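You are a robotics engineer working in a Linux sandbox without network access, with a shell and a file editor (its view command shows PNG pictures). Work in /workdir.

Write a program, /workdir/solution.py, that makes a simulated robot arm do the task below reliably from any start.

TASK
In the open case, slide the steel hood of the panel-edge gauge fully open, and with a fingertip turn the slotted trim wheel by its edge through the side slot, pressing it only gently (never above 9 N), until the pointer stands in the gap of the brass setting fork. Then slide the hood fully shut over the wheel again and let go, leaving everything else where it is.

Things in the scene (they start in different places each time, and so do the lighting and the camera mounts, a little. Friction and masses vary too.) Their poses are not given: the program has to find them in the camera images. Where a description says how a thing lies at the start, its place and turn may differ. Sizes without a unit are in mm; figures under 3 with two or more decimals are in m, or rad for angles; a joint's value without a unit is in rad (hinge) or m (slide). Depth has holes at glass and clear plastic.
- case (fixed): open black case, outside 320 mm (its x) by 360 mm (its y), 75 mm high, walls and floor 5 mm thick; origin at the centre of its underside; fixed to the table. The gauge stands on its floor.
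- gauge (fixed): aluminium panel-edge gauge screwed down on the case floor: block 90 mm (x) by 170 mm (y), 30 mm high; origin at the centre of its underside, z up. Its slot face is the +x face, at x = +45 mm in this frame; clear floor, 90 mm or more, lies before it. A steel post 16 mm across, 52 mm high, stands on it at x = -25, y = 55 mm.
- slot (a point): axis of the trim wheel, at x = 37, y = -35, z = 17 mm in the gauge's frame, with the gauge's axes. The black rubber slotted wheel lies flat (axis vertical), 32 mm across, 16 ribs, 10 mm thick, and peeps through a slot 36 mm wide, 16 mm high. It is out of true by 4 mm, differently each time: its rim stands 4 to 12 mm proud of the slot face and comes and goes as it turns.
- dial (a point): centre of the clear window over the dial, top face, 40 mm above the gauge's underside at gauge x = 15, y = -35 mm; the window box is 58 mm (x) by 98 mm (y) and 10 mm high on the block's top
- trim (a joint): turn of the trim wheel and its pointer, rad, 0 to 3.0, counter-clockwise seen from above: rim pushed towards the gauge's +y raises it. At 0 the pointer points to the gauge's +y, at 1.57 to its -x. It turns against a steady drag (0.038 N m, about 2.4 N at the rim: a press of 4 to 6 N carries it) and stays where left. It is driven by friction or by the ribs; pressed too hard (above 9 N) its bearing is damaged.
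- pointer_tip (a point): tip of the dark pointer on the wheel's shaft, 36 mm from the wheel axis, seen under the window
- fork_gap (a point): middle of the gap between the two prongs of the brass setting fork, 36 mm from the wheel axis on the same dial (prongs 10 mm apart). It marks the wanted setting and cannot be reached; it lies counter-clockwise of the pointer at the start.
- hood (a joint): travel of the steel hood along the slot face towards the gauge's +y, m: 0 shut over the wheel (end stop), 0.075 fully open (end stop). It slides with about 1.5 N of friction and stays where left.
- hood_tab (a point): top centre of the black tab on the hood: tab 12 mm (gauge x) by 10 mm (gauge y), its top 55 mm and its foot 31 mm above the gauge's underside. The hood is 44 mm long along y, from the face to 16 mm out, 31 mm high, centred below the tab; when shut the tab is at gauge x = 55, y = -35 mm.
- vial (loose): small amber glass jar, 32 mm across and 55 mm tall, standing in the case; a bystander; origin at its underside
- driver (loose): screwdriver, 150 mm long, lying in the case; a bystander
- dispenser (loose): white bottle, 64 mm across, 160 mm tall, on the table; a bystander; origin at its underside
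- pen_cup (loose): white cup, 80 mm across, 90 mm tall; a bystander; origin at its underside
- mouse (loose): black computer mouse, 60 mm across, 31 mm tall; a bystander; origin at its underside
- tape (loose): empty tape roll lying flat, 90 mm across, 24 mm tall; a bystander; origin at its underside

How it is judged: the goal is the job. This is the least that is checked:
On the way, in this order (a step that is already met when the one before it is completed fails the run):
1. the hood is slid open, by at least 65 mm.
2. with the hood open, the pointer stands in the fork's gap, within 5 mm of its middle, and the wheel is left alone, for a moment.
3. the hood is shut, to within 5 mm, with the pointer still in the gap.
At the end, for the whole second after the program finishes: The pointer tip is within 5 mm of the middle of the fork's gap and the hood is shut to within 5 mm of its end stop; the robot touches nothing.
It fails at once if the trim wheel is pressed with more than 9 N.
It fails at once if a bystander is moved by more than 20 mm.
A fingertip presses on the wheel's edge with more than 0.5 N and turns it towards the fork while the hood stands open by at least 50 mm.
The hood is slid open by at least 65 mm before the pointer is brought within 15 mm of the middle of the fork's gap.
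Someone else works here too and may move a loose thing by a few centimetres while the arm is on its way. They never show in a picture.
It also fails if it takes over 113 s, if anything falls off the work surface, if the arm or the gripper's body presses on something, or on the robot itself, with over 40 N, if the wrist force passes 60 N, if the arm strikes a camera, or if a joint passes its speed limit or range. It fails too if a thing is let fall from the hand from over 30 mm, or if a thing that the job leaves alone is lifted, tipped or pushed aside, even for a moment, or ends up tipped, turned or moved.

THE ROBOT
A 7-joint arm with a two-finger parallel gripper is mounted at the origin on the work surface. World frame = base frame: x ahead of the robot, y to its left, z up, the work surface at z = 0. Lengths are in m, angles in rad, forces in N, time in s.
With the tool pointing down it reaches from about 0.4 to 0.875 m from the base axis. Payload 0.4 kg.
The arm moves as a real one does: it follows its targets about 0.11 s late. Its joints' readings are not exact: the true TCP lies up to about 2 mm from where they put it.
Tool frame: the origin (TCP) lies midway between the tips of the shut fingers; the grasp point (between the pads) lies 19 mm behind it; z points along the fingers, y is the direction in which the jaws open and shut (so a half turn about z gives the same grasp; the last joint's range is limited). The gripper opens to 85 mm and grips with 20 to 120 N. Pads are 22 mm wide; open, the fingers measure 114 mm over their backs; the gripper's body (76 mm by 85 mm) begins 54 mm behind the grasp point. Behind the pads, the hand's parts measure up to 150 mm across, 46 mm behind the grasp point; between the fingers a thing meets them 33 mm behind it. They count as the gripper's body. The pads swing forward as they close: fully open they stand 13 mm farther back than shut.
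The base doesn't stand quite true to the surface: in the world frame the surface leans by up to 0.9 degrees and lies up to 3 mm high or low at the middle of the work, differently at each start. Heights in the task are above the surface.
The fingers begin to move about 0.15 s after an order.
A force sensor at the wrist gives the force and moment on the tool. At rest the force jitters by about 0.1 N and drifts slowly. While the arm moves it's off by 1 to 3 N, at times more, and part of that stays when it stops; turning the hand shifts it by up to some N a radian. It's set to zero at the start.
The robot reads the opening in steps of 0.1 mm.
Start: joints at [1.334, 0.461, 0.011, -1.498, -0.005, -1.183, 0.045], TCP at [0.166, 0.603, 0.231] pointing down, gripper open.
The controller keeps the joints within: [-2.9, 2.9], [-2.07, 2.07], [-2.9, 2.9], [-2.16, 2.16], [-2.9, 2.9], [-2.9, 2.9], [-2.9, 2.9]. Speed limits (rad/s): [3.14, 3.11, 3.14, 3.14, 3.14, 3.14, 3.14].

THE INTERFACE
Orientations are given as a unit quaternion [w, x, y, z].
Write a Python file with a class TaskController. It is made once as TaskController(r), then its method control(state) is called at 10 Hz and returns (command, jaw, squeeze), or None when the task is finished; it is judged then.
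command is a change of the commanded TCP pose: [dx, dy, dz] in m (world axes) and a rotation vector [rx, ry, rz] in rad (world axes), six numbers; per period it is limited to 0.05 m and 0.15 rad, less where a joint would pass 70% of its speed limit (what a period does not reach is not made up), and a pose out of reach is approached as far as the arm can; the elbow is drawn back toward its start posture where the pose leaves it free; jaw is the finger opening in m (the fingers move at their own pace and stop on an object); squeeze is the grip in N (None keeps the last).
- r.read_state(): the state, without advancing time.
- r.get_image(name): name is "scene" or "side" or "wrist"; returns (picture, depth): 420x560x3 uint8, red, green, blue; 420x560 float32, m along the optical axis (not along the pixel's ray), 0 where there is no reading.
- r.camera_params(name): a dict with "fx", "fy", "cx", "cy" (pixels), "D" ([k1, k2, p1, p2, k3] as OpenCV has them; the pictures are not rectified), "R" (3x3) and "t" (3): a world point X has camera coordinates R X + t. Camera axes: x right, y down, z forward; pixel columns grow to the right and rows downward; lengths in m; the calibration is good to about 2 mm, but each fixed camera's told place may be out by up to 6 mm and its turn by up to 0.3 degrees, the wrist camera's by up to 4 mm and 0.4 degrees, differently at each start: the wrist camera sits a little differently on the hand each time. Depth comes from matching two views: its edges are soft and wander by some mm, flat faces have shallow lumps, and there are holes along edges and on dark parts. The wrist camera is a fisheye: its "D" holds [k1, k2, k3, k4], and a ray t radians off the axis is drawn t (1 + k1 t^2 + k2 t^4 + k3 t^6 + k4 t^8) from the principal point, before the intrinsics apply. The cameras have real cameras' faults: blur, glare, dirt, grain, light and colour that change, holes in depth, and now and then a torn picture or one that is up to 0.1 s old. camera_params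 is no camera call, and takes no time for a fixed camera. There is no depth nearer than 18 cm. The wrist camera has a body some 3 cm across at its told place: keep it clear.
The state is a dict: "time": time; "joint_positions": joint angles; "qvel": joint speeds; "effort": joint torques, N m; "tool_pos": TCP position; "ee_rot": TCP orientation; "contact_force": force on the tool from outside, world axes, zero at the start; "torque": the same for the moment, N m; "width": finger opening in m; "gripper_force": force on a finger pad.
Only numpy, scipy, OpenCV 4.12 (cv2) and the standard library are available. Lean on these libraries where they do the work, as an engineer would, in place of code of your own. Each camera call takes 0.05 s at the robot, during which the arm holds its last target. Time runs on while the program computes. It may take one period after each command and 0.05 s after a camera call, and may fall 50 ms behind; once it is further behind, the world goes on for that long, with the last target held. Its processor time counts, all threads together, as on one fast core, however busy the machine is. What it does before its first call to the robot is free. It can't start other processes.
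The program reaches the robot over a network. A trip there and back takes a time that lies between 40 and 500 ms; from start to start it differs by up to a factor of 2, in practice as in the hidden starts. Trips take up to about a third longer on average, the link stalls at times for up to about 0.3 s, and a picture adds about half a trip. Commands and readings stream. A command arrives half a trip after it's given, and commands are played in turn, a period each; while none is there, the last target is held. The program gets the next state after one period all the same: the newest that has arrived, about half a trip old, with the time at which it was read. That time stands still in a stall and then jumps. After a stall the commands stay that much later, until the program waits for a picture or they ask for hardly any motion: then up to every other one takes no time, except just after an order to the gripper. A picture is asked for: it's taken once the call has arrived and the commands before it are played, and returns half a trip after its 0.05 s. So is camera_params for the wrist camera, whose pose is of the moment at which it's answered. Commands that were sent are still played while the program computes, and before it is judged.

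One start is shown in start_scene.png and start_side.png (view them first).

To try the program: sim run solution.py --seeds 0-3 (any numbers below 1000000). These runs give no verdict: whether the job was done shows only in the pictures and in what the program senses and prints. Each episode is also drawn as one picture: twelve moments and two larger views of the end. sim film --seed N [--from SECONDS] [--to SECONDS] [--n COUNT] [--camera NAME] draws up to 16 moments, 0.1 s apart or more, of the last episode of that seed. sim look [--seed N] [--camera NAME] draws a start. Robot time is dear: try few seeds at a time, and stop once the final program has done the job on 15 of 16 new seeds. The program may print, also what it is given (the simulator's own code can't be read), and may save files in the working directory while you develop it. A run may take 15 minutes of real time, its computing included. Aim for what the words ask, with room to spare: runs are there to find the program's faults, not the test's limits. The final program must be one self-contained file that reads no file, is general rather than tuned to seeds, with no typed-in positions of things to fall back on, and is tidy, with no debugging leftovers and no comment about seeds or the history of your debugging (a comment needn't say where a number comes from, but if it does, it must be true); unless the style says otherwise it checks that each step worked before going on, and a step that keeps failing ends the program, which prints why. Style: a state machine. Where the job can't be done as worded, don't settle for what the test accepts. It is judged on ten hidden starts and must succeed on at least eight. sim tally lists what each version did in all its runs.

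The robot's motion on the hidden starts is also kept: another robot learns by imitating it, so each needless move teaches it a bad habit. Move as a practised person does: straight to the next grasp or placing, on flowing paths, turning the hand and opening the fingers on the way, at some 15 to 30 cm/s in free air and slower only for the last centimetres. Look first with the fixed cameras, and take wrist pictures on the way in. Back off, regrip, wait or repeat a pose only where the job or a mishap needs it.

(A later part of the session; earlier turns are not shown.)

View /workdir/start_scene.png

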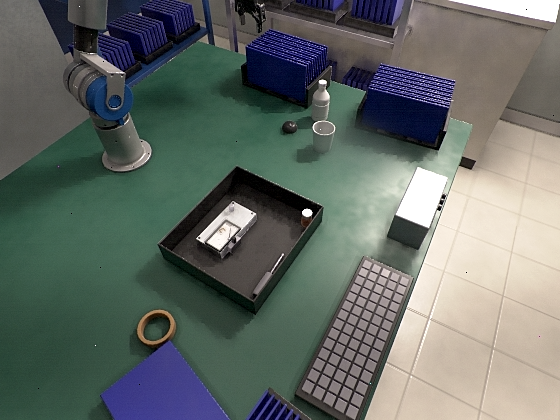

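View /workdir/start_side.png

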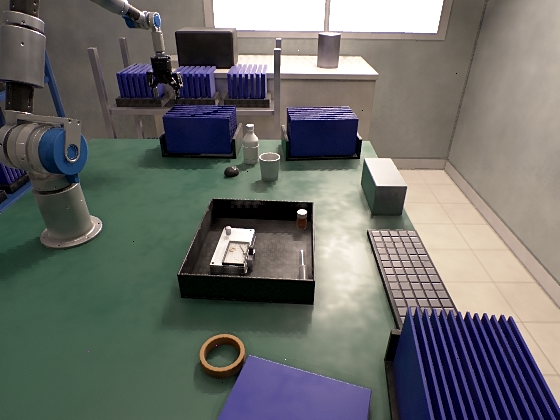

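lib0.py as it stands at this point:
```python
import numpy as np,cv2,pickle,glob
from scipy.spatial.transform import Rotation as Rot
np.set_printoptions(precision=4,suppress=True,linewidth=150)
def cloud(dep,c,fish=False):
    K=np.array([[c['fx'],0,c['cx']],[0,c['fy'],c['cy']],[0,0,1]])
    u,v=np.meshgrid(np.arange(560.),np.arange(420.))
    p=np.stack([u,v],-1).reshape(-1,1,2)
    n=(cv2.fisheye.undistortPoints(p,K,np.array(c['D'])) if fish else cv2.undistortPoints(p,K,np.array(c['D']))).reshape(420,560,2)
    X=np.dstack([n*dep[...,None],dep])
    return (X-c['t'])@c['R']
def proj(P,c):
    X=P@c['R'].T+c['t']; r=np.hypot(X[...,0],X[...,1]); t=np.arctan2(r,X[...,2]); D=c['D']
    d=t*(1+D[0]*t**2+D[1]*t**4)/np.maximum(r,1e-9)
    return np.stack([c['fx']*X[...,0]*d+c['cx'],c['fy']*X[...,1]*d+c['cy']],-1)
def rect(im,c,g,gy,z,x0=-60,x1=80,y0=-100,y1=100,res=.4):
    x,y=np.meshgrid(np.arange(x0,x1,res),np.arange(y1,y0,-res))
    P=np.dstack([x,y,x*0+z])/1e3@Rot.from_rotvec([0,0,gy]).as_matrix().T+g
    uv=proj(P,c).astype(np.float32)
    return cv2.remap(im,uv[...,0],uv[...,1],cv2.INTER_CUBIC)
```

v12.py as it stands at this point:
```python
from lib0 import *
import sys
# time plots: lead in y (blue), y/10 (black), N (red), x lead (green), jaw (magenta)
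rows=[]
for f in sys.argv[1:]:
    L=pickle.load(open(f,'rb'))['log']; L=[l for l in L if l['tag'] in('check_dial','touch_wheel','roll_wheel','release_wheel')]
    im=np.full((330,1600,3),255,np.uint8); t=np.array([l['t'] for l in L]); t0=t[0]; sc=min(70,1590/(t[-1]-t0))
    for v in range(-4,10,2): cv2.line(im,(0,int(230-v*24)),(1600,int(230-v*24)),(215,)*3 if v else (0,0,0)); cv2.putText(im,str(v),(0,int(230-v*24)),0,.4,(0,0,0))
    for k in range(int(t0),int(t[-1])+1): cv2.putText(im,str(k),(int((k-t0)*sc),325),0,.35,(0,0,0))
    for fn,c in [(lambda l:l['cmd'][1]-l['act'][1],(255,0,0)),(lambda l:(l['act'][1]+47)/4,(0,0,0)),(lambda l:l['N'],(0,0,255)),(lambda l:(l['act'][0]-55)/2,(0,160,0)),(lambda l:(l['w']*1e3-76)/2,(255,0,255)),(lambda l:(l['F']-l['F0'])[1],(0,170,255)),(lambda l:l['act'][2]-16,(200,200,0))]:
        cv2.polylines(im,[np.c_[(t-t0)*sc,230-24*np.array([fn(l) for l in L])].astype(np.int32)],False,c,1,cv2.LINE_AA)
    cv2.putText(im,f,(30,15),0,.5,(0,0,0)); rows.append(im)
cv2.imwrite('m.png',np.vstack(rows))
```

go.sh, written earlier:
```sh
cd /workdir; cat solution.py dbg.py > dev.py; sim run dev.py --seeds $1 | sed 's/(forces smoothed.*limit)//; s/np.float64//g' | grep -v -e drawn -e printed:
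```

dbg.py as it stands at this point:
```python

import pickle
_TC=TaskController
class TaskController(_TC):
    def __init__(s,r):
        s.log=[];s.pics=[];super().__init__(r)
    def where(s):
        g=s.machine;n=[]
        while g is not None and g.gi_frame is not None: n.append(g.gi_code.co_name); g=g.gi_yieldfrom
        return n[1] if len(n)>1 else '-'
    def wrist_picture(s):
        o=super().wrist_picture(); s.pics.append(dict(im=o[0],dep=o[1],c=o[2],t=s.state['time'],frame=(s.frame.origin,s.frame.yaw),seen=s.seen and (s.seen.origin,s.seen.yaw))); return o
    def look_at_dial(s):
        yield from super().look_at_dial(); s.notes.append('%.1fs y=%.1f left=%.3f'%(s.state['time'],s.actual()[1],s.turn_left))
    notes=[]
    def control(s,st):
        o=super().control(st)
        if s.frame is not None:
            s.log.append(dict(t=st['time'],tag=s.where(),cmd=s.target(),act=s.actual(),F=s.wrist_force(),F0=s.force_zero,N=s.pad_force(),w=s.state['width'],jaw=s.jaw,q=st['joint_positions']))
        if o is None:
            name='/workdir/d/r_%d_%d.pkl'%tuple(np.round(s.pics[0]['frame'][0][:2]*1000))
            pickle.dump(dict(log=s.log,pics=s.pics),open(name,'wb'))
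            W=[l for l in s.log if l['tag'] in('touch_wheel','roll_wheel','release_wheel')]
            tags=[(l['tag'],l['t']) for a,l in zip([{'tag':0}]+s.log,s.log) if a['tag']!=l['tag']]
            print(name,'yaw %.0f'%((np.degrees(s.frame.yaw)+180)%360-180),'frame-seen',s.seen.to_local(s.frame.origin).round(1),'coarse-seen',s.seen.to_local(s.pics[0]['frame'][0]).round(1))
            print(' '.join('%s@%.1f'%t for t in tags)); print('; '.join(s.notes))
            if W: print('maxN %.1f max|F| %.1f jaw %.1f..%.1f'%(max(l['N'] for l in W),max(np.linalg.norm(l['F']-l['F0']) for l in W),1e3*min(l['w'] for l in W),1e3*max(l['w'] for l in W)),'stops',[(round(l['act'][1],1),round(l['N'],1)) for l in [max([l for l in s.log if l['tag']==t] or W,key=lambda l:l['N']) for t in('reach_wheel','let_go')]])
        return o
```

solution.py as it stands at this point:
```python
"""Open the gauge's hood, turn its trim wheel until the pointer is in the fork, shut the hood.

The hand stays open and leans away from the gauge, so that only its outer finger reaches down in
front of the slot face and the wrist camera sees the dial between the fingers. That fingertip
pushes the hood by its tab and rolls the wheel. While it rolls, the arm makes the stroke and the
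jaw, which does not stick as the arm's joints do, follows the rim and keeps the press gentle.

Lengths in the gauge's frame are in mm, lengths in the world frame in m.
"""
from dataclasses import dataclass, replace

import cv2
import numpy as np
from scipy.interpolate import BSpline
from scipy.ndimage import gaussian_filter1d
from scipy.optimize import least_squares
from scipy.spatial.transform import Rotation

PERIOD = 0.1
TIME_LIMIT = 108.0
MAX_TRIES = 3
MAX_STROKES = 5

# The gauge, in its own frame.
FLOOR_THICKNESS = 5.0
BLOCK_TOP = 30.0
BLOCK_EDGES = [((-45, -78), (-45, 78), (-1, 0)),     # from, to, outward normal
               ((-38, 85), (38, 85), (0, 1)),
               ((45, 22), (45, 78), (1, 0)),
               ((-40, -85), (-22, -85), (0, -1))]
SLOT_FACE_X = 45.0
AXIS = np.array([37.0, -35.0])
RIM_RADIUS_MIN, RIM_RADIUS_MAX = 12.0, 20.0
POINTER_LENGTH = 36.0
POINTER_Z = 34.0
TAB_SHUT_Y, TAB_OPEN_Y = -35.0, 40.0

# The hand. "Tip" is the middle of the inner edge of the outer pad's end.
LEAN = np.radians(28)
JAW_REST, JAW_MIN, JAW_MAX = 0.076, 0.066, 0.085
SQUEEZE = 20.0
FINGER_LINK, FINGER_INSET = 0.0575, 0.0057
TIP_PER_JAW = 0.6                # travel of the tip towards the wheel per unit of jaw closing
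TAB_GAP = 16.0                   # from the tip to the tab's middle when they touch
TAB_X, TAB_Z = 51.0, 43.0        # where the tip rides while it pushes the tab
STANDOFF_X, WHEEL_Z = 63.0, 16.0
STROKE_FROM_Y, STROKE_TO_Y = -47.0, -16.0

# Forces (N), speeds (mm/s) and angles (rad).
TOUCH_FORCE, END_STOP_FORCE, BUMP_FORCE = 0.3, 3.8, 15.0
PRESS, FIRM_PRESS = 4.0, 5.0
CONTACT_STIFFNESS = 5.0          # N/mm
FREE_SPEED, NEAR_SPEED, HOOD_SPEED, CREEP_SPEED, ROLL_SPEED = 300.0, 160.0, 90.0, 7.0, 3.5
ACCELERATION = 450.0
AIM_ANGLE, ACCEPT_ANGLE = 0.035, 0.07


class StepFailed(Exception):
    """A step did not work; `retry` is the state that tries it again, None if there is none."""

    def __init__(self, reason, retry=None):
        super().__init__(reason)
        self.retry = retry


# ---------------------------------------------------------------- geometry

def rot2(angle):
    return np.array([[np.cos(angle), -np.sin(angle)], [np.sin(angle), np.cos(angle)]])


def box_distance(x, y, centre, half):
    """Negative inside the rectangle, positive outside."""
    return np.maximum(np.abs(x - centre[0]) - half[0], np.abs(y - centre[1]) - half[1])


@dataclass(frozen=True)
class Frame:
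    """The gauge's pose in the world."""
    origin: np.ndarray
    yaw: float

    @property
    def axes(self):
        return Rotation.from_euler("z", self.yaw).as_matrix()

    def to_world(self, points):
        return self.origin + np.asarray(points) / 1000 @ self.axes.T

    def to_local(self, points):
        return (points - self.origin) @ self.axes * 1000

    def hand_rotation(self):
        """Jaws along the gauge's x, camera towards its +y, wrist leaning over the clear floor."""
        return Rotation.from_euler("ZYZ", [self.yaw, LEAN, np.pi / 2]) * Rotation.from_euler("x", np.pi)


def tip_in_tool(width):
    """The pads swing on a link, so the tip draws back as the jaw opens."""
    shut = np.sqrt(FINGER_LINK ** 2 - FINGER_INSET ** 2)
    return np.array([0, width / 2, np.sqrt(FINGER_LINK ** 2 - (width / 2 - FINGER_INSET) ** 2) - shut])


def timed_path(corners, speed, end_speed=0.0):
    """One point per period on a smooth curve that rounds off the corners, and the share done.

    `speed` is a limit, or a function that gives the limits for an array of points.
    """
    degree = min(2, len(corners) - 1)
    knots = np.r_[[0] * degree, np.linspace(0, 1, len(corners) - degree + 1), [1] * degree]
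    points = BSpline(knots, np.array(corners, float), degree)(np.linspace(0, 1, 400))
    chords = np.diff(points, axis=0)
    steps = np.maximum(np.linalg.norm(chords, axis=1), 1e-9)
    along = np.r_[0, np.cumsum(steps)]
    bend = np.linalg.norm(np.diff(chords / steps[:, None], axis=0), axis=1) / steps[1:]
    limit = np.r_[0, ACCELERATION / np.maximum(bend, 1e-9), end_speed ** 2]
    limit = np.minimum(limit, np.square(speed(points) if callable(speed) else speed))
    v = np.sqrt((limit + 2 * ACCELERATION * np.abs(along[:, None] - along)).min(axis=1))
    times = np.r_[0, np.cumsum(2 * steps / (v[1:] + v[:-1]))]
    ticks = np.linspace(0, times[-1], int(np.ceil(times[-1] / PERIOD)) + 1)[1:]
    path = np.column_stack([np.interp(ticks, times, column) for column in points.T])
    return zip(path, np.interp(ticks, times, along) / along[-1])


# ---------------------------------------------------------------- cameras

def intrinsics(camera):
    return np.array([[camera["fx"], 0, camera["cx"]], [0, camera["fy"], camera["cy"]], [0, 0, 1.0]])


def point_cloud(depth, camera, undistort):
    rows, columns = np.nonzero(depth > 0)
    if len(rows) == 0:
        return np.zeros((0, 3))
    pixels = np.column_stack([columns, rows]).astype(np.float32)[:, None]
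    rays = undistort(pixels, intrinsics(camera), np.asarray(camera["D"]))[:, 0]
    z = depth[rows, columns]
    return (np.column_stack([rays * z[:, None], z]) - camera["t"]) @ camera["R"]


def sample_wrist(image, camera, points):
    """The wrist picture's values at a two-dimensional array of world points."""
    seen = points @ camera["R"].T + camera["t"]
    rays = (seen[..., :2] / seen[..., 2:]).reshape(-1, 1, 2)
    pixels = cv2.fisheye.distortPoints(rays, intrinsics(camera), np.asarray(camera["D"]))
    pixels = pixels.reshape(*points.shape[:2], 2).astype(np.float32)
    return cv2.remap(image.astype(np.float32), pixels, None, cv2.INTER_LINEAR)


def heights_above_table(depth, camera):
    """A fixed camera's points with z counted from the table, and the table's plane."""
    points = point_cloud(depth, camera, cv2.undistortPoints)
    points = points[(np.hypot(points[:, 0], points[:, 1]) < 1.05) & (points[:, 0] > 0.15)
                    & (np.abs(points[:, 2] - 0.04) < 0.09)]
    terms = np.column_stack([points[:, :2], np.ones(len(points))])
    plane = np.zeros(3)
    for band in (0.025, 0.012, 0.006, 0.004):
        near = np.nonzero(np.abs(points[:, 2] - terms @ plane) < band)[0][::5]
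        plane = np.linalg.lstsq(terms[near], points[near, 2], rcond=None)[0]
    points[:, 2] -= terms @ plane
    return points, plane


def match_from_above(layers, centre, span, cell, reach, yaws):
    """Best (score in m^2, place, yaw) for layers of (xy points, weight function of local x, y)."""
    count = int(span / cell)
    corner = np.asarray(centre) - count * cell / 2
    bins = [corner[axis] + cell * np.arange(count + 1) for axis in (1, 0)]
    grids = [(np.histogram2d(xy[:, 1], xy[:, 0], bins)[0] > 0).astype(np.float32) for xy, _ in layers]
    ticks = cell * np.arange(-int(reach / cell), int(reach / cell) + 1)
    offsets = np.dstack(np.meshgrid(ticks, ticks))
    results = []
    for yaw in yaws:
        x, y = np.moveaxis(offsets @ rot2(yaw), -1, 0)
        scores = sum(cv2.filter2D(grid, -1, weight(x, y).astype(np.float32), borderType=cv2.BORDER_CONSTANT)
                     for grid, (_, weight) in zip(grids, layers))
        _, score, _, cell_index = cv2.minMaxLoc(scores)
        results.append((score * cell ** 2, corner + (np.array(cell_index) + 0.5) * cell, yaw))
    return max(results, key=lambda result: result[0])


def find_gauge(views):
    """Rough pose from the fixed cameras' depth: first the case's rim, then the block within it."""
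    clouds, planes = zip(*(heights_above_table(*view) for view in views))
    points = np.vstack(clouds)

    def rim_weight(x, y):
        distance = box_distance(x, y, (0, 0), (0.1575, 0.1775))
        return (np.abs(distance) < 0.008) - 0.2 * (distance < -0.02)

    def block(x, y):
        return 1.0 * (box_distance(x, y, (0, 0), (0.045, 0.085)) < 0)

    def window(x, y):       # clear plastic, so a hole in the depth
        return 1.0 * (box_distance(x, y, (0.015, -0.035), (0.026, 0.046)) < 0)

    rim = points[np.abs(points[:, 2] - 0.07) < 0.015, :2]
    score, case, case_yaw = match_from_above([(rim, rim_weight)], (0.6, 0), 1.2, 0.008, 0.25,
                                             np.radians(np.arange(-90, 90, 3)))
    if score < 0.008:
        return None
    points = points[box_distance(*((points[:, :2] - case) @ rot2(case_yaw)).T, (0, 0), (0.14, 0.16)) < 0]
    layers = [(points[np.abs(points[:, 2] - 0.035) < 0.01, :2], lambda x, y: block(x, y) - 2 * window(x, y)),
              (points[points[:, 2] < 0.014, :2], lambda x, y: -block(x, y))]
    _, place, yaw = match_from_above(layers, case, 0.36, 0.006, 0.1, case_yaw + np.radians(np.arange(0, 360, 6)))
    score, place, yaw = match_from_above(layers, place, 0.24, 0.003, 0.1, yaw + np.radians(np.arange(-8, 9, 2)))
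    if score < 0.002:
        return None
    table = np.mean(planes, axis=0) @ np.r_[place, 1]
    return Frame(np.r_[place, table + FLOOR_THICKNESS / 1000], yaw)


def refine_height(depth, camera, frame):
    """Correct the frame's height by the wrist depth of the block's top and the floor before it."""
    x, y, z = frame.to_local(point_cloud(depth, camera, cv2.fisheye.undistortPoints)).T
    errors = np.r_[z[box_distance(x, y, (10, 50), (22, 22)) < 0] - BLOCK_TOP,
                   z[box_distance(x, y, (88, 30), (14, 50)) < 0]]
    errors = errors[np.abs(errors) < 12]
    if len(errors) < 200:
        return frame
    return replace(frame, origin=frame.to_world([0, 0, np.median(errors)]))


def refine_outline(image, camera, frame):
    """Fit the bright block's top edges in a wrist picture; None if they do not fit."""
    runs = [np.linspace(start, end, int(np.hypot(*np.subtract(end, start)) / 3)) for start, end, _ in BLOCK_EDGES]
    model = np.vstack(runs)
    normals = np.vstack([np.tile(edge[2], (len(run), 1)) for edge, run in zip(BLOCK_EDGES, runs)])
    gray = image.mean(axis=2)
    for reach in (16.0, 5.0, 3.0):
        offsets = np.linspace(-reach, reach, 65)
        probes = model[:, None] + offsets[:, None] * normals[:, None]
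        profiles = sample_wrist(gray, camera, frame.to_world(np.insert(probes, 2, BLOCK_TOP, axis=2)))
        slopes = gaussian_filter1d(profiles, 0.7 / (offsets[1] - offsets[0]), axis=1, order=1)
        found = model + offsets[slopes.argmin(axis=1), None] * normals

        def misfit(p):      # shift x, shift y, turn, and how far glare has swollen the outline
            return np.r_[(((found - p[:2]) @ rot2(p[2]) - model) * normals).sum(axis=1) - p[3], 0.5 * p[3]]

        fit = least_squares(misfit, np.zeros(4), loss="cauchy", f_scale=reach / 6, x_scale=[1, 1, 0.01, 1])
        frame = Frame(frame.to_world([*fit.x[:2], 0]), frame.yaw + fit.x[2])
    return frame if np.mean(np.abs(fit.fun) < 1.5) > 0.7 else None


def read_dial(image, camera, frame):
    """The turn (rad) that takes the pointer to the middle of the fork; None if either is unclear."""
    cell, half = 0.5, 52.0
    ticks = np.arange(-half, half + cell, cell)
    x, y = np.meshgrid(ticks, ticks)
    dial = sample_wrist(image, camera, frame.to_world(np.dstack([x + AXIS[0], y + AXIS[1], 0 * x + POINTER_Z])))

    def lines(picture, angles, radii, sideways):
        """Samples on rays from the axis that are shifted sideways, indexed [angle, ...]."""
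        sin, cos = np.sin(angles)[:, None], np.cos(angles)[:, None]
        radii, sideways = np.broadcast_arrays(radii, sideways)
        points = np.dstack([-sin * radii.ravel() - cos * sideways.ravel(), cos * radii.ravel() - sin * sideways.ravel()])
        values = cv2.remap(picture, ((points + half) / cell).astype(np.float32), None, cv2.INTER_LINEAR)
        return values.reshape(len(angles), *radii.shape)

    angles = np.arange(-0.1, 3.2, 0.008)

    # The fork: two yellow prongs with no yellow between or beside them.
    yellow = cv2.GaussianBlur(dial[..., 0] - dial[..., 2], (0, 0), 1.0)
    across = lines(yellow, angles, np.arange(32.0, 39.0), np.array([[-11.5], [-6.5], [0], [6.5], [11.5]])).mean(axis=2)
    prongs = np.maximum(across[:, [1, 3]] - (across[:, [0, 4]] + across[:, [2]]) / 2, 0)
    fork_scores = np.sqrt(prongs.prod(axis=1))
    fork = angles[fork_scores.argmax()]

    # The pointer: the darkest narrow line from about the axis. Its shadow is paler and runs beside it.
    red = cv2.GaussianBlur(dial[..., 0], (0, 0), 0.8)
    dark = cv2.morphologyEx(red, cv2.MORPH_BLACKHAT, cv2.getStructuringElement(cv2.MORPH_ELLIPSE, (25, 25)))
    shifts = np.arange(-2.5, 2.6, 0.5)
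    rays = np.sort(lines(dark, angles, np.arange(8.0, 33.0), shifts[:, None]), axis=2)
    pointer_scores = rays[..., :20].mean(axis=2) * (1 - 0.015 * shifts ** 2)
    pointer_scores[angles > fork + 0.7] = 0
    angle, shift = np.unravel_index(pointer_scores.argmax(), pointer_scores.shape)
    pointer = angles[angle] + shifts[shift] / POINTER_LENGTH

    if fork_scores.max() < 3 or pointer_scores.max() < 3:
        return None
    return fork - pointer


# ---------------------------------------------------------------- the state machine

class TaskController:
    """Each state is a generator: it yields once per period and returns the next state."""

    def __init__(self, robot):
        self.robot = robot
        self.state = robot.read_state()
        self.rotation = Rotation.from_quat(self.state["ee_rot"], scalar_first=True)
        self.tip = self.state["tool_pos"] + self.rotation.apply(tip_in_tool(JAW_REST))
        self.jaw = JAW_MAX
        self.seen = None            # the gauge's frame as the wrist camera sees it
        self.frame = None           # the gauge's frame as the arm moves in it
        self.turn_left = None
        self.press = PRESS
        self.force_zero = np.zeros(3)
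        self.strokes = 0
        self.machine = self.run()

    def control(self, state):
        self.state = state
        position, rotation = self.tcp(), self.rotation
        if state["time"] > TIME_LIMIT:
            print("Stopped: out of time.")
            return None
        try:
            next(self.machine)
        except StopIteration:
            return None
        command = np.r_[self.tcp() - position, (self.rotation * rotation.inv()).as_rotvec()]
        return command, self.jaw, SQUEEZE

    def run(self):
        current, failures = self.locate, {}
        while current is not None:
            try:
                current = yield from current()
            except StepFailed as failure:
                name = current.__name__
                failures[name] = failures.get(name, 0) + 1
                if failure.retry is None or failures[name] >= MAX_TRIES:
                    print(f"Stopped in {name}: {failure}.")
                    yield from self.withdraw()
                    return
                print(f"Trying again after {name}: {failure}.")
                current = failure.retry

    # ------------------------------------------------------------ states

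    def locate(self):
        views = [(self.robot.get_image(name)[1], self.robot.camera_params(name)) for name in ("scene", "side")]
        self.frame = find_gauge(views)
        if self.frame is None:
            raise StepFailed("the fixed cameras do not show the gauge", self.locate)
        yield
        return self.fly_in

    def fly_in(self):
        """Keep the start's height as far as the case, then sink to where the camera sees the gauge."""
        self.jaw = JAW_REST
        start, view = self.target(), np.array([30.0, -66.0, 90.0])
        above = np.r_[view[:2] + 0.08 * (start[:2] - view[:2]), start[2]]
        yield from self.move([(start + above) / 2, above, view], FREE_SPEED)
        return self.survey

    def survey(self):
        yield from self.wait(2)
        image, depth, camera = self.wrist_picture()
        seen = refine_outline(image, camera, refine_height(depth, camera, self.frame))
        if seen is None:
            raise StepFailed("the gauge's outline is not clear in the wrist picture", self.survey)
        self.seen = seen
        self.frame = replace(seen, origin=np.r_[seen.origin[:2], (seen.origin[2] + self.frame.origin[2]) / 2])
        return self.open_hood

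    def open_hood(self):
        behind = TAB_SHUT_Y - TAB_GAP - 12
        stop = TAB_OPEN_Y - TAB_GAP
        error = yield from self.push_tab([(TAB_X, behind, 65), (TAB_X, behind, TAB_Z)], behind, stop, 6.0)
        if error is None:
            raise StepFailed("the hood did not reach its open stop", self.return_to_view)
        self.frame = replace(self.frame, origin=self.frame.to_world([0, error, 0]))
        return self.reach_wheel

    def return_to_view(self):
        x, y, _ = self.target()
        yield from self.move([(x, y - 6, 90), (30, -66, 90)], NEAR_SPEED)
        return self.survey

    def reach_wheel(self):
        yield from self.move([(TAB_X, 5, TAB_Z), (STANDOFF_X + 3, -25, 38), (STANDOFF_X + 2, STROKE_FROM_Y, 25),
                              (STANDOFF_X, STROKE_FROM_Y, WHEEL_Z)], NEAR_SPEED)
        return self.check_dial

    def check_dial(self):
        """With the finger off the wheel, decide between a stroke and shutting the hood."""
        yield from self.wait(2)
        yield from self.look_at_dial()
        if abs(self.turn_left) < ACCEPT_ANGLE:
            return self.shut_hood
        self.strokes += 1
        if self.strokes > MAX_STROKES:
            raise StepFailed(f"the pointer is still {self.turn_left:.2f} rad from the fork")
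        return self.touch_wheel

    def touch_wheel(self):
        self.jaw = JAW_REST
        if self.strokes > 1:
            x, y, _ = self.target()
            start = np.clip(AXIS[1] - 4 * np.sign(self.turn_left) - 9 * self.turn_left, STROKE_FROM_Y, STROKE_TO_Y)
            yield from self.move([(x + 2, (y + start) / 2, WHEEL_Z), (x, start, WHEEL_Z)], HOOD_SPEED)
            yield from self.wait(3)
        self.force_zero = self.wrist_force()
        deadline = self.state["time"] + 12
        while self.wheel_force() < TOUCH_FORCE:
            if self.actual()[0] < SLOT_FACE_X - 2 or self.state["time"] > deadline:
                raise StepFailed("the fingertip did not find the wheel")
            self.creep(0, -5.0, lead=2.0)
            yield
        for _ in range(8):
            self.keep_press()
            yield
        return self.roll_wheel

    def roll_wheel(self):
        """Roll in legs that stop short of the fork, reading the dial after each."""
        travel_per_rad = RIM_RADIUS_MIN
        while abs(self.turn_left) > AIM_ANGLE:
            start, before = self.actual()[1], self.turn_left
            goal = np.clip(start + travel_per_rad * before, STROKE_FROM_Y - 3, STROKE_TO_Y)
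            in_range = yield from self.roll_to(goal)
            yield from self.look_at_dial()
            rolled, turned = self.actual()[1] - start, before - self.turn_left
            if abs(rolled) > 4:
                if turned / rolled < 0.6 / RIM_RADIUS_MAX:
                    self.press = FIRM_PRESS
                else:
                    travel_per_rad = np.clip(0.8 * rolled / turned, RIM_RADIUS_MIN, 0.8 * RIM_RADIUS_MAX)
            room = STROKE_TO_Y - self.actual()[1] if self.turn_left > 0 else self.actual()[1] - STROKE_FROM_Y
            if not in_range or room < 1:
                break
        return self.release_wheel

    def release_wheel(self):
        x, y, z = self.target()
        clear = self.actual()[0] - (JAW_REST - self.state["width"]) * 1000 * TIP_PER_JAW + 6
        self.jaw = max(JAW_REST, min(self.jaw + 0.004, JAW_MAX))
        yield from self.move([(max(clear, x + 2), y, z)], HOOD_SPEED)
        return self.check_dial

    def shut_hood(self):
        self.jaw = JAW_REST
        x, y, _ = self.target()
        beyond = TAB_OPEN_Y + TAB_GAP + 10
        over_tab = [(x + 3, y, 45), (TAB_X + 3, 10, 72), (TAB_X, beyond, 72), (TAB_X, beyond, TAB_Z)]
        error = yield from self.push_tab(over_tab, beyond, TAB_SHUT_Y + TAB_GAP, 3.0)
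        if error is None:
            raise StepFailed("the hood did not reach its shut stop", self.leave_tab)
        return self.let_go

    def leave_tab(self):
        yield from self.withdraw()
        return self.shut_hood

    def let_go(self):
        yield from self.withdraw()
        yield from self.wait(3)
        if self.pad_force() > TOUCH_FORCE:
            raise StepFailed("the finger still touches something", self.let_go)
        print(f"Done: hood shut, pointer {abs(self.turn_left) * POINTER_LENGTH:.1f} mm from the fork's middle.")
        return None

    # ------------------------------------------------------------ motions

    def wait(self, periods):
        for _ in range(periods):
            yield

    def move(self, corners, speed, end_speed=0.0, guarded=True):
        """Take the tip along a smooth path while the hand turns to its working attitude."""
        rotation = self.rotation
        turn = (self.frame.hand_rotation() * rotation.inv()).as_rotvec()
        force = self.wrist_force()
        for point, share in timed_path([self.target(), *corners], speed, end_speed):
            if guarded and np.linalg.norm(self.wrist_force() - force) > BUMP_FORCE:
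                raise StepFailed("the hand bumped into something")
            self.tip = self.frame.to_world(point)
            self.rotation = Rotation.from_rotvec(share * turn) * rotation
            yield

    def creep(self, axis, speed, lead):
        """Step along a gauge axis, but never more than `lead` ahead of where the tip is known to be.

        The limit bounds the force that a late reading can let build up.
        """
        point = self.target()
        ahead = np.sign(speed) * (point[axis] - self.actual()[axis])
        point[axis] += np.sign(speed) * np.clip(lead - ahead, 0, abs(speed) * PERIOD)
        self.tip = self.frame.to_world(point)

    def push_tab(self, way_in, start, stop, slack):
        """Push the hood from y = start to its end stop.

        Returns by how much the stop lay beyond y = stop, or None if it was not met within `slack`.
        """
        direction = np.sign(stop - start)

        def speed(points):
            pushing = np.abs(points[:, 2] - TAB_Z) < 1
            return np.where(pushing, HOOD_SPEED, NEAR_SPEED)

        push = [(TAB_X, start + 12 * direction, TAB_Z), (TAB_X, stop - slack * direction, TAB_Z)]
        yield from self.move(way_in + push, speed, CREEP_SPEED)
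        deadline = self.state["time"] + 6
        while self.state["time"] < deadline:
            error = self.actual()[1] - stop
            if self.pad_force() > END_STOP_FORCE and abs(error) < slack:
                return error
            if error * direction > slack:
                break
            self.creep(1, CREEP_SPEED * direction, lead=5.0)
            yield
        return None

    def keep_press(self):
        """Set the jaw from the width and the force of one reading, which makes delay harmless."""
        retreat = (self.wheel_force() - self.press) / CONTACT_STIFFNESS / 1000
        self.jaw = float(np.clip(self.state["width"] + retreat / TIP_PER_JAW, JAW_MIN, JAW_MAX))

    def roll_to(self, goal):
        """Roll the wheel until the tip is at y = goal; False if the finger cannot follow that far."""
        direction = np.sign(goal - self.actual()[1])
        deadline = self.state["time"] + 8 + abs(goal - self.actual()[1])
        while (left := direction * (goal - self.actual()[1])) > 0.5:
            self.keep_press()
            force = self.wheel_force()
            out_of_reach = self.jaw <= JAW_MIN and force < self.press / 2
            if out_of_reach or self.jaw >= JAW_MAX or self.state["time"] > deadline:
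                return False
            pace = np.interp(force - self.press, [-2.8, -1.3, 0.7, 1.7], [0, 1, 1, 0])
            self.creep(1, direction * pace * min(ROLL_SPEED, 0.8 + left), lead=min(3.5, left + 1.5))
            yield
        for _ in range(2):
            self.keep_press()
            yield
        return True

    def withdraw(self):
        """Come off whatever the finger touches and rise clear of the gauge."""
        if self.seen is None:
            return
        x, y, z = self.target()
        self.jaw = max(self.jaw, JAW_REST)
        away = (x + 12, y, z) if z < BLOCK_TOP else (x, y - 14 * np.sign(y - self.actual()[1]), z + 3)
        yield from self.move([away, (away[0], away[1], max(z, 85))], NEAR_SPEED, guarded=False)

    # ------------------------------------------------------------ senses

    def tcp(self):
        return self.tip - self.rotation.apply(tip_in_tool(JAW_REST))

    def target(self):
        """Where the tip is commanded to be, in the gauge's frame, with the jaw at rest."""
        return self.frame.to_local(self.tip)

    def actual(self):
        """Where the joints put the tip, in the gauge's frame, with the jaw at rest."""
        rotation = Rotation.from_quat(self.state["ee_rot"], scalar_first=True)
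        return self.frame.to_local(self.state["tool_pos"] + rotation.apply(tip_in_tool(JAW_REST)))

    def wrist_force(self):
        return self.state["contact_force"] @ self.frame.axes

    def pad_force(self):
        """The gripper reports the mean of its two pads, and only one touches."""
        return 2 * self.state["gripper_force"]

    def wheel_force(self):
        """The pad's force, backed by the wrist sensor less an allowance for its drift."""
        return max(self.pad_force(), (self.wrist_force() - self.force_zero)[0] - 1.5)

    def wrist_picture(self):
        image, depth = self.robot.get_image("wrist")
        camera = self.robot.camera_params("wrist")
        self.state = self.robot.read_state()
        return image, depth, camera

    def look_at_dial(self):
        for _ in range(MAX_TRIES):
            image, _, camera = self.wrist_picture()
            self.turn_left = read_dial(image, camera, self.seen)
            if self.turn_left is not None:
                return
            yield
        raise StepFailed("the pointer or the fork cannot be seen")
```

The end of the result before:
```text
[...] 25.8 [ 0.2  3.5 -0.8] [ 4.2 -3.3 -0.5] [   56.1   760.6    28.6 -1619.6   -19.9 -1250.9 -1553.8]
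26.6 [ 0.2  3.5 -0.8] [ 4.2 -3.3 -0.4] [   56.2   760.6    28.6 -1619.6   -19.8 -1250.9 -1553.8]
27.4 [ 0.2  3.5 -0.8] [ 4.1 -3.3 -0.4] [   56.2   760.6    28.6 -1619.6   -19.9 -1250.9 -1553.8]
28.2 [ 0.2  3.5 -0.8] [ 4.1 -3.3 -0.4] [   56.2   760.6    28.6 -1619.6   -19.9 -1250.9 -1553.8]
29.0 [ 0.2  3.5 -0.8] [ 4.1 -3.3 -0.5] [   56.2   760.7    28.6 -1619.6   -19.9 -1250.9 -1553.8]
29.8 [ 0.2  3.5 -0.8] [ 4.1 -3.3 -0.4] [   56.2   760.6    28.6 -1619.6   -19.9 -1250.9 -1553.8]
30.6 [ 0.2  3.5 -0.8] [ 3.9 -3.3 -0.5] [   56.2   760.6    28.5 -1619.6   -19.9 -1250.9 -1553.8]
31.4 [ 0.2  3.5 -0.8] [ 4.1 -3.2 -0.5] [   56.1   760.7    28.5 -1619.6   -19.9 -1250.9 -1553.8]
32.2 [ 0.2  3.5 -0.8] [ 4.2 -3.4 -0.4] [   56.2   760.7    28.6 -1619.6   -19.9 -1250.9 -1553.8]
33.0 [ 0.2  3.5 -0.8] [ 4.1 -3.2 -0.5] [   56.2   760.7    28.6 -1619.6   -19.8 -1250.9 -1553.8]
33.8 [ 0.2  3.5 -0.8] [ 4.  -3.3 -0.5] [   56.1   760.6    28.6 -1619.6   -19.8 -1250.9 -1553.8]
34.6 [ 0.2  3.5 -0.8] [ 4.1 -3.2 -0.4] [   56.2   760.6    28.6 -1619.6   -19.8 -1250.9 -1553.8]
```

```bash
cd /workdir; python3 - <<'E'
s=open('solution.py').read()
def rep(a,b):
    global s
    assert s.count(a)==1,a
    s=s.replace(a,b)
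rep('''        """Step along a gauge axis, but never more than `lead` ahead of where the tip is known to be.

        The limit bounds the force that a late reading can let build up.
        """
        point = self.target()
        ahead = np.sign(speed) * (point[axis] - self.actual()[axis])
        point[axis] += np.sign(speed) * np.clip(lead - ahead, 0, abs(speed) * PERIOD)
        self.tip = self.frame.to_world(point)
''','''        """Step along a gauge axis; once `lead` ahead of where the tip is known to be, only inch on.

        That bounds the force a late reading lets build up, and still frees joints that stick.
        """
        point = self.target()
        room = lead - np.sign(speed) * (point[axis] - self.actual()[axis])
        if room > -STICTION_LEAD:
            point[axis] += np.sign(speed) * min(abs(speed) * PERIOD, max(room, INCH_SPEED * PERIOD))
            self.tip = self.frame.to_world(point)
''')
rep('''FREE_SPEED, NEAR_SPEED, HOOD_SPEED, CREEP_SPEED, ROLL_SPEED = 300.0, 160.0, 90.0, 7.0, 3.5
''','''FREE_SPEED, NEAR_SPEED, HOOD_SPEED = 300.0, 160.0, 90.0
STOP_SPEED, TOUCH_SPEED, ROLL_SPEED, INCH_SPEED = 7.0, 6.0, 4.0, 1.3
''')
s=s.replace('CREEP_SPEED','STOP_SPEED')
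rep('''STROKE_FROM_Y, STROKE_TO_Y = -47.0, -16.0
''','''STROKE_FROM_Y, STROKE_TO_Y = -46.0, -16.0
STICTION_LEAD = 6.0              # about what the command must travel to reverse the arm
''')
rep('PRESS, FIRM_PRESS = 4.0, 5.0','PRESS, FIRM_PRESS = 3.7, 4.8')
rep('AIM_ANGLE, ACCEPT_ANGLE = 0.035, 0.07','AIM_ANGLE, ACCEPT_ANGLE = 0.04, 0.075')
rep('STANDOFF_X, WHEEL_Z = 63.0','STANDOFF_X, WHEEL_Z = 62.0')
rep('''        yield from self.move([(TAB_X, 5, TAB_Z), (STANDOFF_X + 3, -25, 38), (STANDOFF_X + 2, STROKE_FROM_Y, 25),
                              (STANDOFF_X, STROKE_FROM_Y, WHEEL_Z)], NEAR_SPEED)
''','''        """Swing in so as to arrive moving the way of the stroke, with the joints' friction taken up."""
        run_up = STROKE_FROM_Y - 1.5 * STICTION_LEAD
        yield from self.move([(TAB_X, 5, TAB_Z), (STANDOFF_X + 4, run_up, TAB_Z), (STANDOFF_X + 4, run_up, WHEEL_Z + 3),
                              (STANDOFF_X, STROKE_FROM_Y, WHEEL_Z)], NEAR_SPEED)
''')
a=s.index('        return self.touch_wheel\n'); b=s.index('    def roll_wheel')
s=s[:a]+'''        return self.touch_wheel if self.strokes == 1 else self.restart_stroke

    def restart_stroke(self):
        """Take the finger to where the turn that is left lies on the flat of the pad, with a run-up."""
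        direction = np.sign(self.turn_left)
        start = np.clip(AXIS[1] - 8 * self.turn_left, STROKE_FROM_Y, STROKE_TO_Y)
        run_up = start - direction * 1.5 * STICTION_LEAD
        self.jaw = JAW_REST
        yield from self.move([(STANDOFF_X + 3, self.target()[1], WHEEL_Z), (STANDOFF_X + 6, run_up, WHEEL_Z),
                              (STANDOFF_X, run_up, WHEEL_Z), (STANDOFF_X, start, WHEEL_Z)], HOOD_SPEED)
        yield from self.wait(5)
        return self.touch_wheel

    def touch_wheel(self):
        self.force_zero = self.wrist_force()
        deadline = self.state["time"] + 12
        while self.wheel_force() < TOUCH_FORCE:
            if self.actual()[0] < SLOT_FACE_X - 4 or self.state["time"] > deadline:
                raise StepFailed("the fingertip did not find the wheel", self.release_wheel)
            self.creep(0, -TOUCH_SPEED, lead=2.3)
            yield
        for _ in range(4):      # the arm is still coming in, so the jaw may only give way
            self.keep_press()
            self.jaw = max(self.jaw, JAW_REST)
            yield
        return self.roll_wheel

'''+s[b:]
rep('''        travel_per_rad = RIM_RADIUS_MIN
        while abs(self.turn_left) > AIM_ANGLE:''','''        direction, travel_per_rad = np.sign(self.turn_left), RIM_RADIUS_MIN
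        end = STROKE_TO_Y if direction > 0 else STROKE_FROM_Y - 6
        while direction * self.turn_left > AIM_ANGLE:''')
rep('''            goal = np.clip(start + travel_per_rad * before, STROKE_FROM_Y - 3, STROKE_TO_Y)
''','''            goal = start + direction * min(travel_per_rad * abs(before), abs(end - start))
''')
rep('''            room = STROKE_TO_Y - self.actual()[1] if self.turn_left > 0 else self.actual()[1] - STROKE_FROM_Y
            if not in_range or room < 1:''','''            if not in_range or direction * (end - self.actual()[1]) < 1:''')
rep("> 0.5:\n            self.keep_press()","> 0.4:\n            self.keep_press()")
rep("lead=min(3.5, left + 1.5)","lead=min(3.0, left + 1.0)")
rep("[-2.8, -1.3, 0.7, 1.7]","[-2.7, -1.5, 0.8, 1.8]")
rep('''        retreat = (self.wheel_force() - self.press) / CONTACT_STIFFNESS / 1000
''','''        excess = self.wheel_force() - self.press
        retreat = excess / np.interp(excess, [-1.5, 0], CONTACT_STIFFNESS) / 1000
''')
rep("CONTACT_STIFFNESS = 5.0          # N/mm","CONTACT_STIFFNESS = (3.5, 5.0)   # N/mm, barely touching and fully pressed")
rep('''        x, y, z = self.target()
        clear = self.actual()[0] - (JAW_REST - self.state["width"]) * 1000 * TIP_PER_JAW + 6
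        self.jaw = max(JAW_REST, min(self.jaw + 0.004, JAW_MAX))
        yield from self.move([(max(clear, x + 2), y, z)], HOOD_SPEED)
''','''        """The jaw lets go at once; the arm follows straight back, so that the wheel is not dragged."""
        self.jaw = float(np.clip(self.jaw + 0.004, JAW_REST, JAW_MAX))
        yield from self.move([self.target() + (6, 0, 0)], HOOD_SPEED)
''')
open('solution.py','w').write(s)
s=open('dbg.py').read()
rep("        if o is None:\n","        if o is None:\n            s.wrist_picture()\n")
open('dbg.py','w').write(s)
E
cat > v13.py <<'E'
from lib0 import *
import sys
# first dial picture, last dial picture, end picture
T=[]
for f in sys.argv[1:]:
    P=pickle.load(open(f,'rb'))['pics']; g,gy=P[-1]['seen']; row=[]
    for p in (P[1],P[-2],P[-1]):
        r=rect(p['im'],p['c'],g,gy,34,-20,70 if p is P[-1] else 50,-80,10,.28)[...,::-1].copy()
        lo=np.percentile(r[20:-20,40:190],1); r=np.clip((r-lo*.8)/(255-lo*.8)*255,0,255).astype(np.uint8)
        cv2.circle(r,(int(57/.28),int(45/.28)),2,(0,0,255),-1); row.append(r)
    r=np.hstack(row); cv2.putText(r,f[4:-4],(5,15),0,.5,(0,0,255)); T.append(r)
if len(T)%2: T.append(T[0]*0)
cv2.imwrite('m2.png',np.vstack([np.hstack(T[i:i+2]) for i in range(0,len(T),2)]))
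E
mkdir d/a; mv d/r_* d/a; bash go.sh 4-7; python3 v12.py d/r_*;python3 v13.py d/r_* d/a/r_*
```

View /workdir/m.png

View /workdir/m2.png

```text
seed 4: ran (28.97 s, 0.43 s of it while the program computed)
  peaks : {'wrist_N': 9.85, 'joint_speed': 0.27}
    Done: hood shut, pointer 0.9 mm from the fork's middle.
    /workdir/d/r_486_100.pkl yaw 10 frame-seen [0.  0.4 4.4] coarse-seen [-5.2  6.6  8.8]
    locate@0.0 fly_in@1.0 survey@4.0 open_hood@4.3 reach_wheel@8.2 check_dial@9.5 touch_wheel@9.7 roll_wheel@12.2 release_wheel@21.2 check_dial@21.9 shut_hood@22.2 let_go@26.1 -@27.1
    10.1s y=-46.2 left=1.294; 17.9s y=-29.8 left=0.400; 20.4s y=-23.8 left=0.054; 21.6s y=-23.0 left=-0.026; 22.6s y=-21.8 left=-0.026
    maxN 5.1 max|F| 5.4 jaw 70.7..77.7 stops [((24.1), 6.9), ((-19.5), 8.9)]
seed 5: ran (27.3 s, 0.53 s of it while the program computed)
  peaks : {'wrist_N': 11.37, 'joint_speed': 0.24}
    Done: hood shut, pointer 1.6 mm from the fork's middle.
    /workdir/d/r_434_55.pkl yaw -25 frame-seen [ 0.  -3.5  2.8] coarse-seen [-8.1 -0.4  5.6]
    locate@0.0 fly_in@1.1 survey@4.2 open_hood@4.4 reach_wheel@7.2 check_dial@8.4 touch_wheel@8.6 roll_wheel@12.0 release_wheel@19.5 check_dial@20.3 shut_hood@20.5 let_go@24.5 -@25.5
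    9.1s y=-45.8 left=0.852; 17.4s y=-34.8 left=0.358; 20.0s y=-28.9 left=-0.018; 20.9s y=-27.8 left=-0.045
    maxN 5.5 max|F| 5.7 jaw 74.6..79.0 stops [((24.0), 5.1), ((-19.5), 9.0)]
seed 6: ran (30.46 s, 0.54 s of it while the program computed)
  peaks : {'wrist_N': 9.29, 'joint_speed': 0.23}
    Done: hood shut, pointer 0.7 mm from the fork's middle.
    /workdir/d/r_628_31.pkl yaw -11 frame-seen [-0.   0.4  1.7] coarse-seen [-3.9  4.9  3.4]
    locate@0.0 fly_in@1.1 survey@4.6 open_hood@4.8 reach_wheel@8.4 check_dial@9.6 touch_wheel@9.8 roll_wheel@13.4 release_wheel@22.9 check_dial@23.6 shut_hood@23.8 let_go@27.7 -@28.7
    10.2s y=-46.2 left=1.098; 18.6s y=-32.1 left=0.426; 21.7s y=-24.6 left=0.106; 23.3s y=-22.6 left=-0.006; 24.2s y=-21.0 left=-0.020
    maxN 5.3 max|F| 5.5 jaw 73.6..78.5 stops [((24.1), 6.5), ((-19.6), 7.7)]
seed 7: ran (44.17 s, 1.01 s of it while the program computed)
  peaks : {'wrist_N': 8.94, 'joint_speed': 0.23}
    Done: hood shut, pointer 0.9 mm from the fork's middle.
    /workdir/d/r_648_51.pkl yaw -5 frame-seen [ 0.   0.  -0.4] coarse-seen [-6.9  9.4 -0.9]
    locate@0.0 fly_in@1.6 survey@5.1 open_hood@5.3 reach_wheel@9.1 check_dial@10.3 touch_wheel@10.5 roll_wheel@15.0 release_wheel@27.5 check_dial@28.3 restart_stroke@28.5 touch_wheel@30.4 roll_wheel@33.9 release_wheel@36.2 check_dial@37.0 shut_hood@37.2 let_go@41.3 -@42.3
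    11.0s y=-46.4 left=1.677; 23.7s y=-24.7 left=0.426; 26.2s y=-19.1 left=0.218; 28.0s y=-15.4 left=0.112; 29.0s y=-15.3 left=0.104; 36.7s y=-33.8 left=0.024; 37.7s y=-31.8 left=0.026
    maxN 5.6 max|F| 5.9 jaw 67.3..78.2 stops [((24.1), 6.7), ((-19.6), 7.5)]
4 run
```

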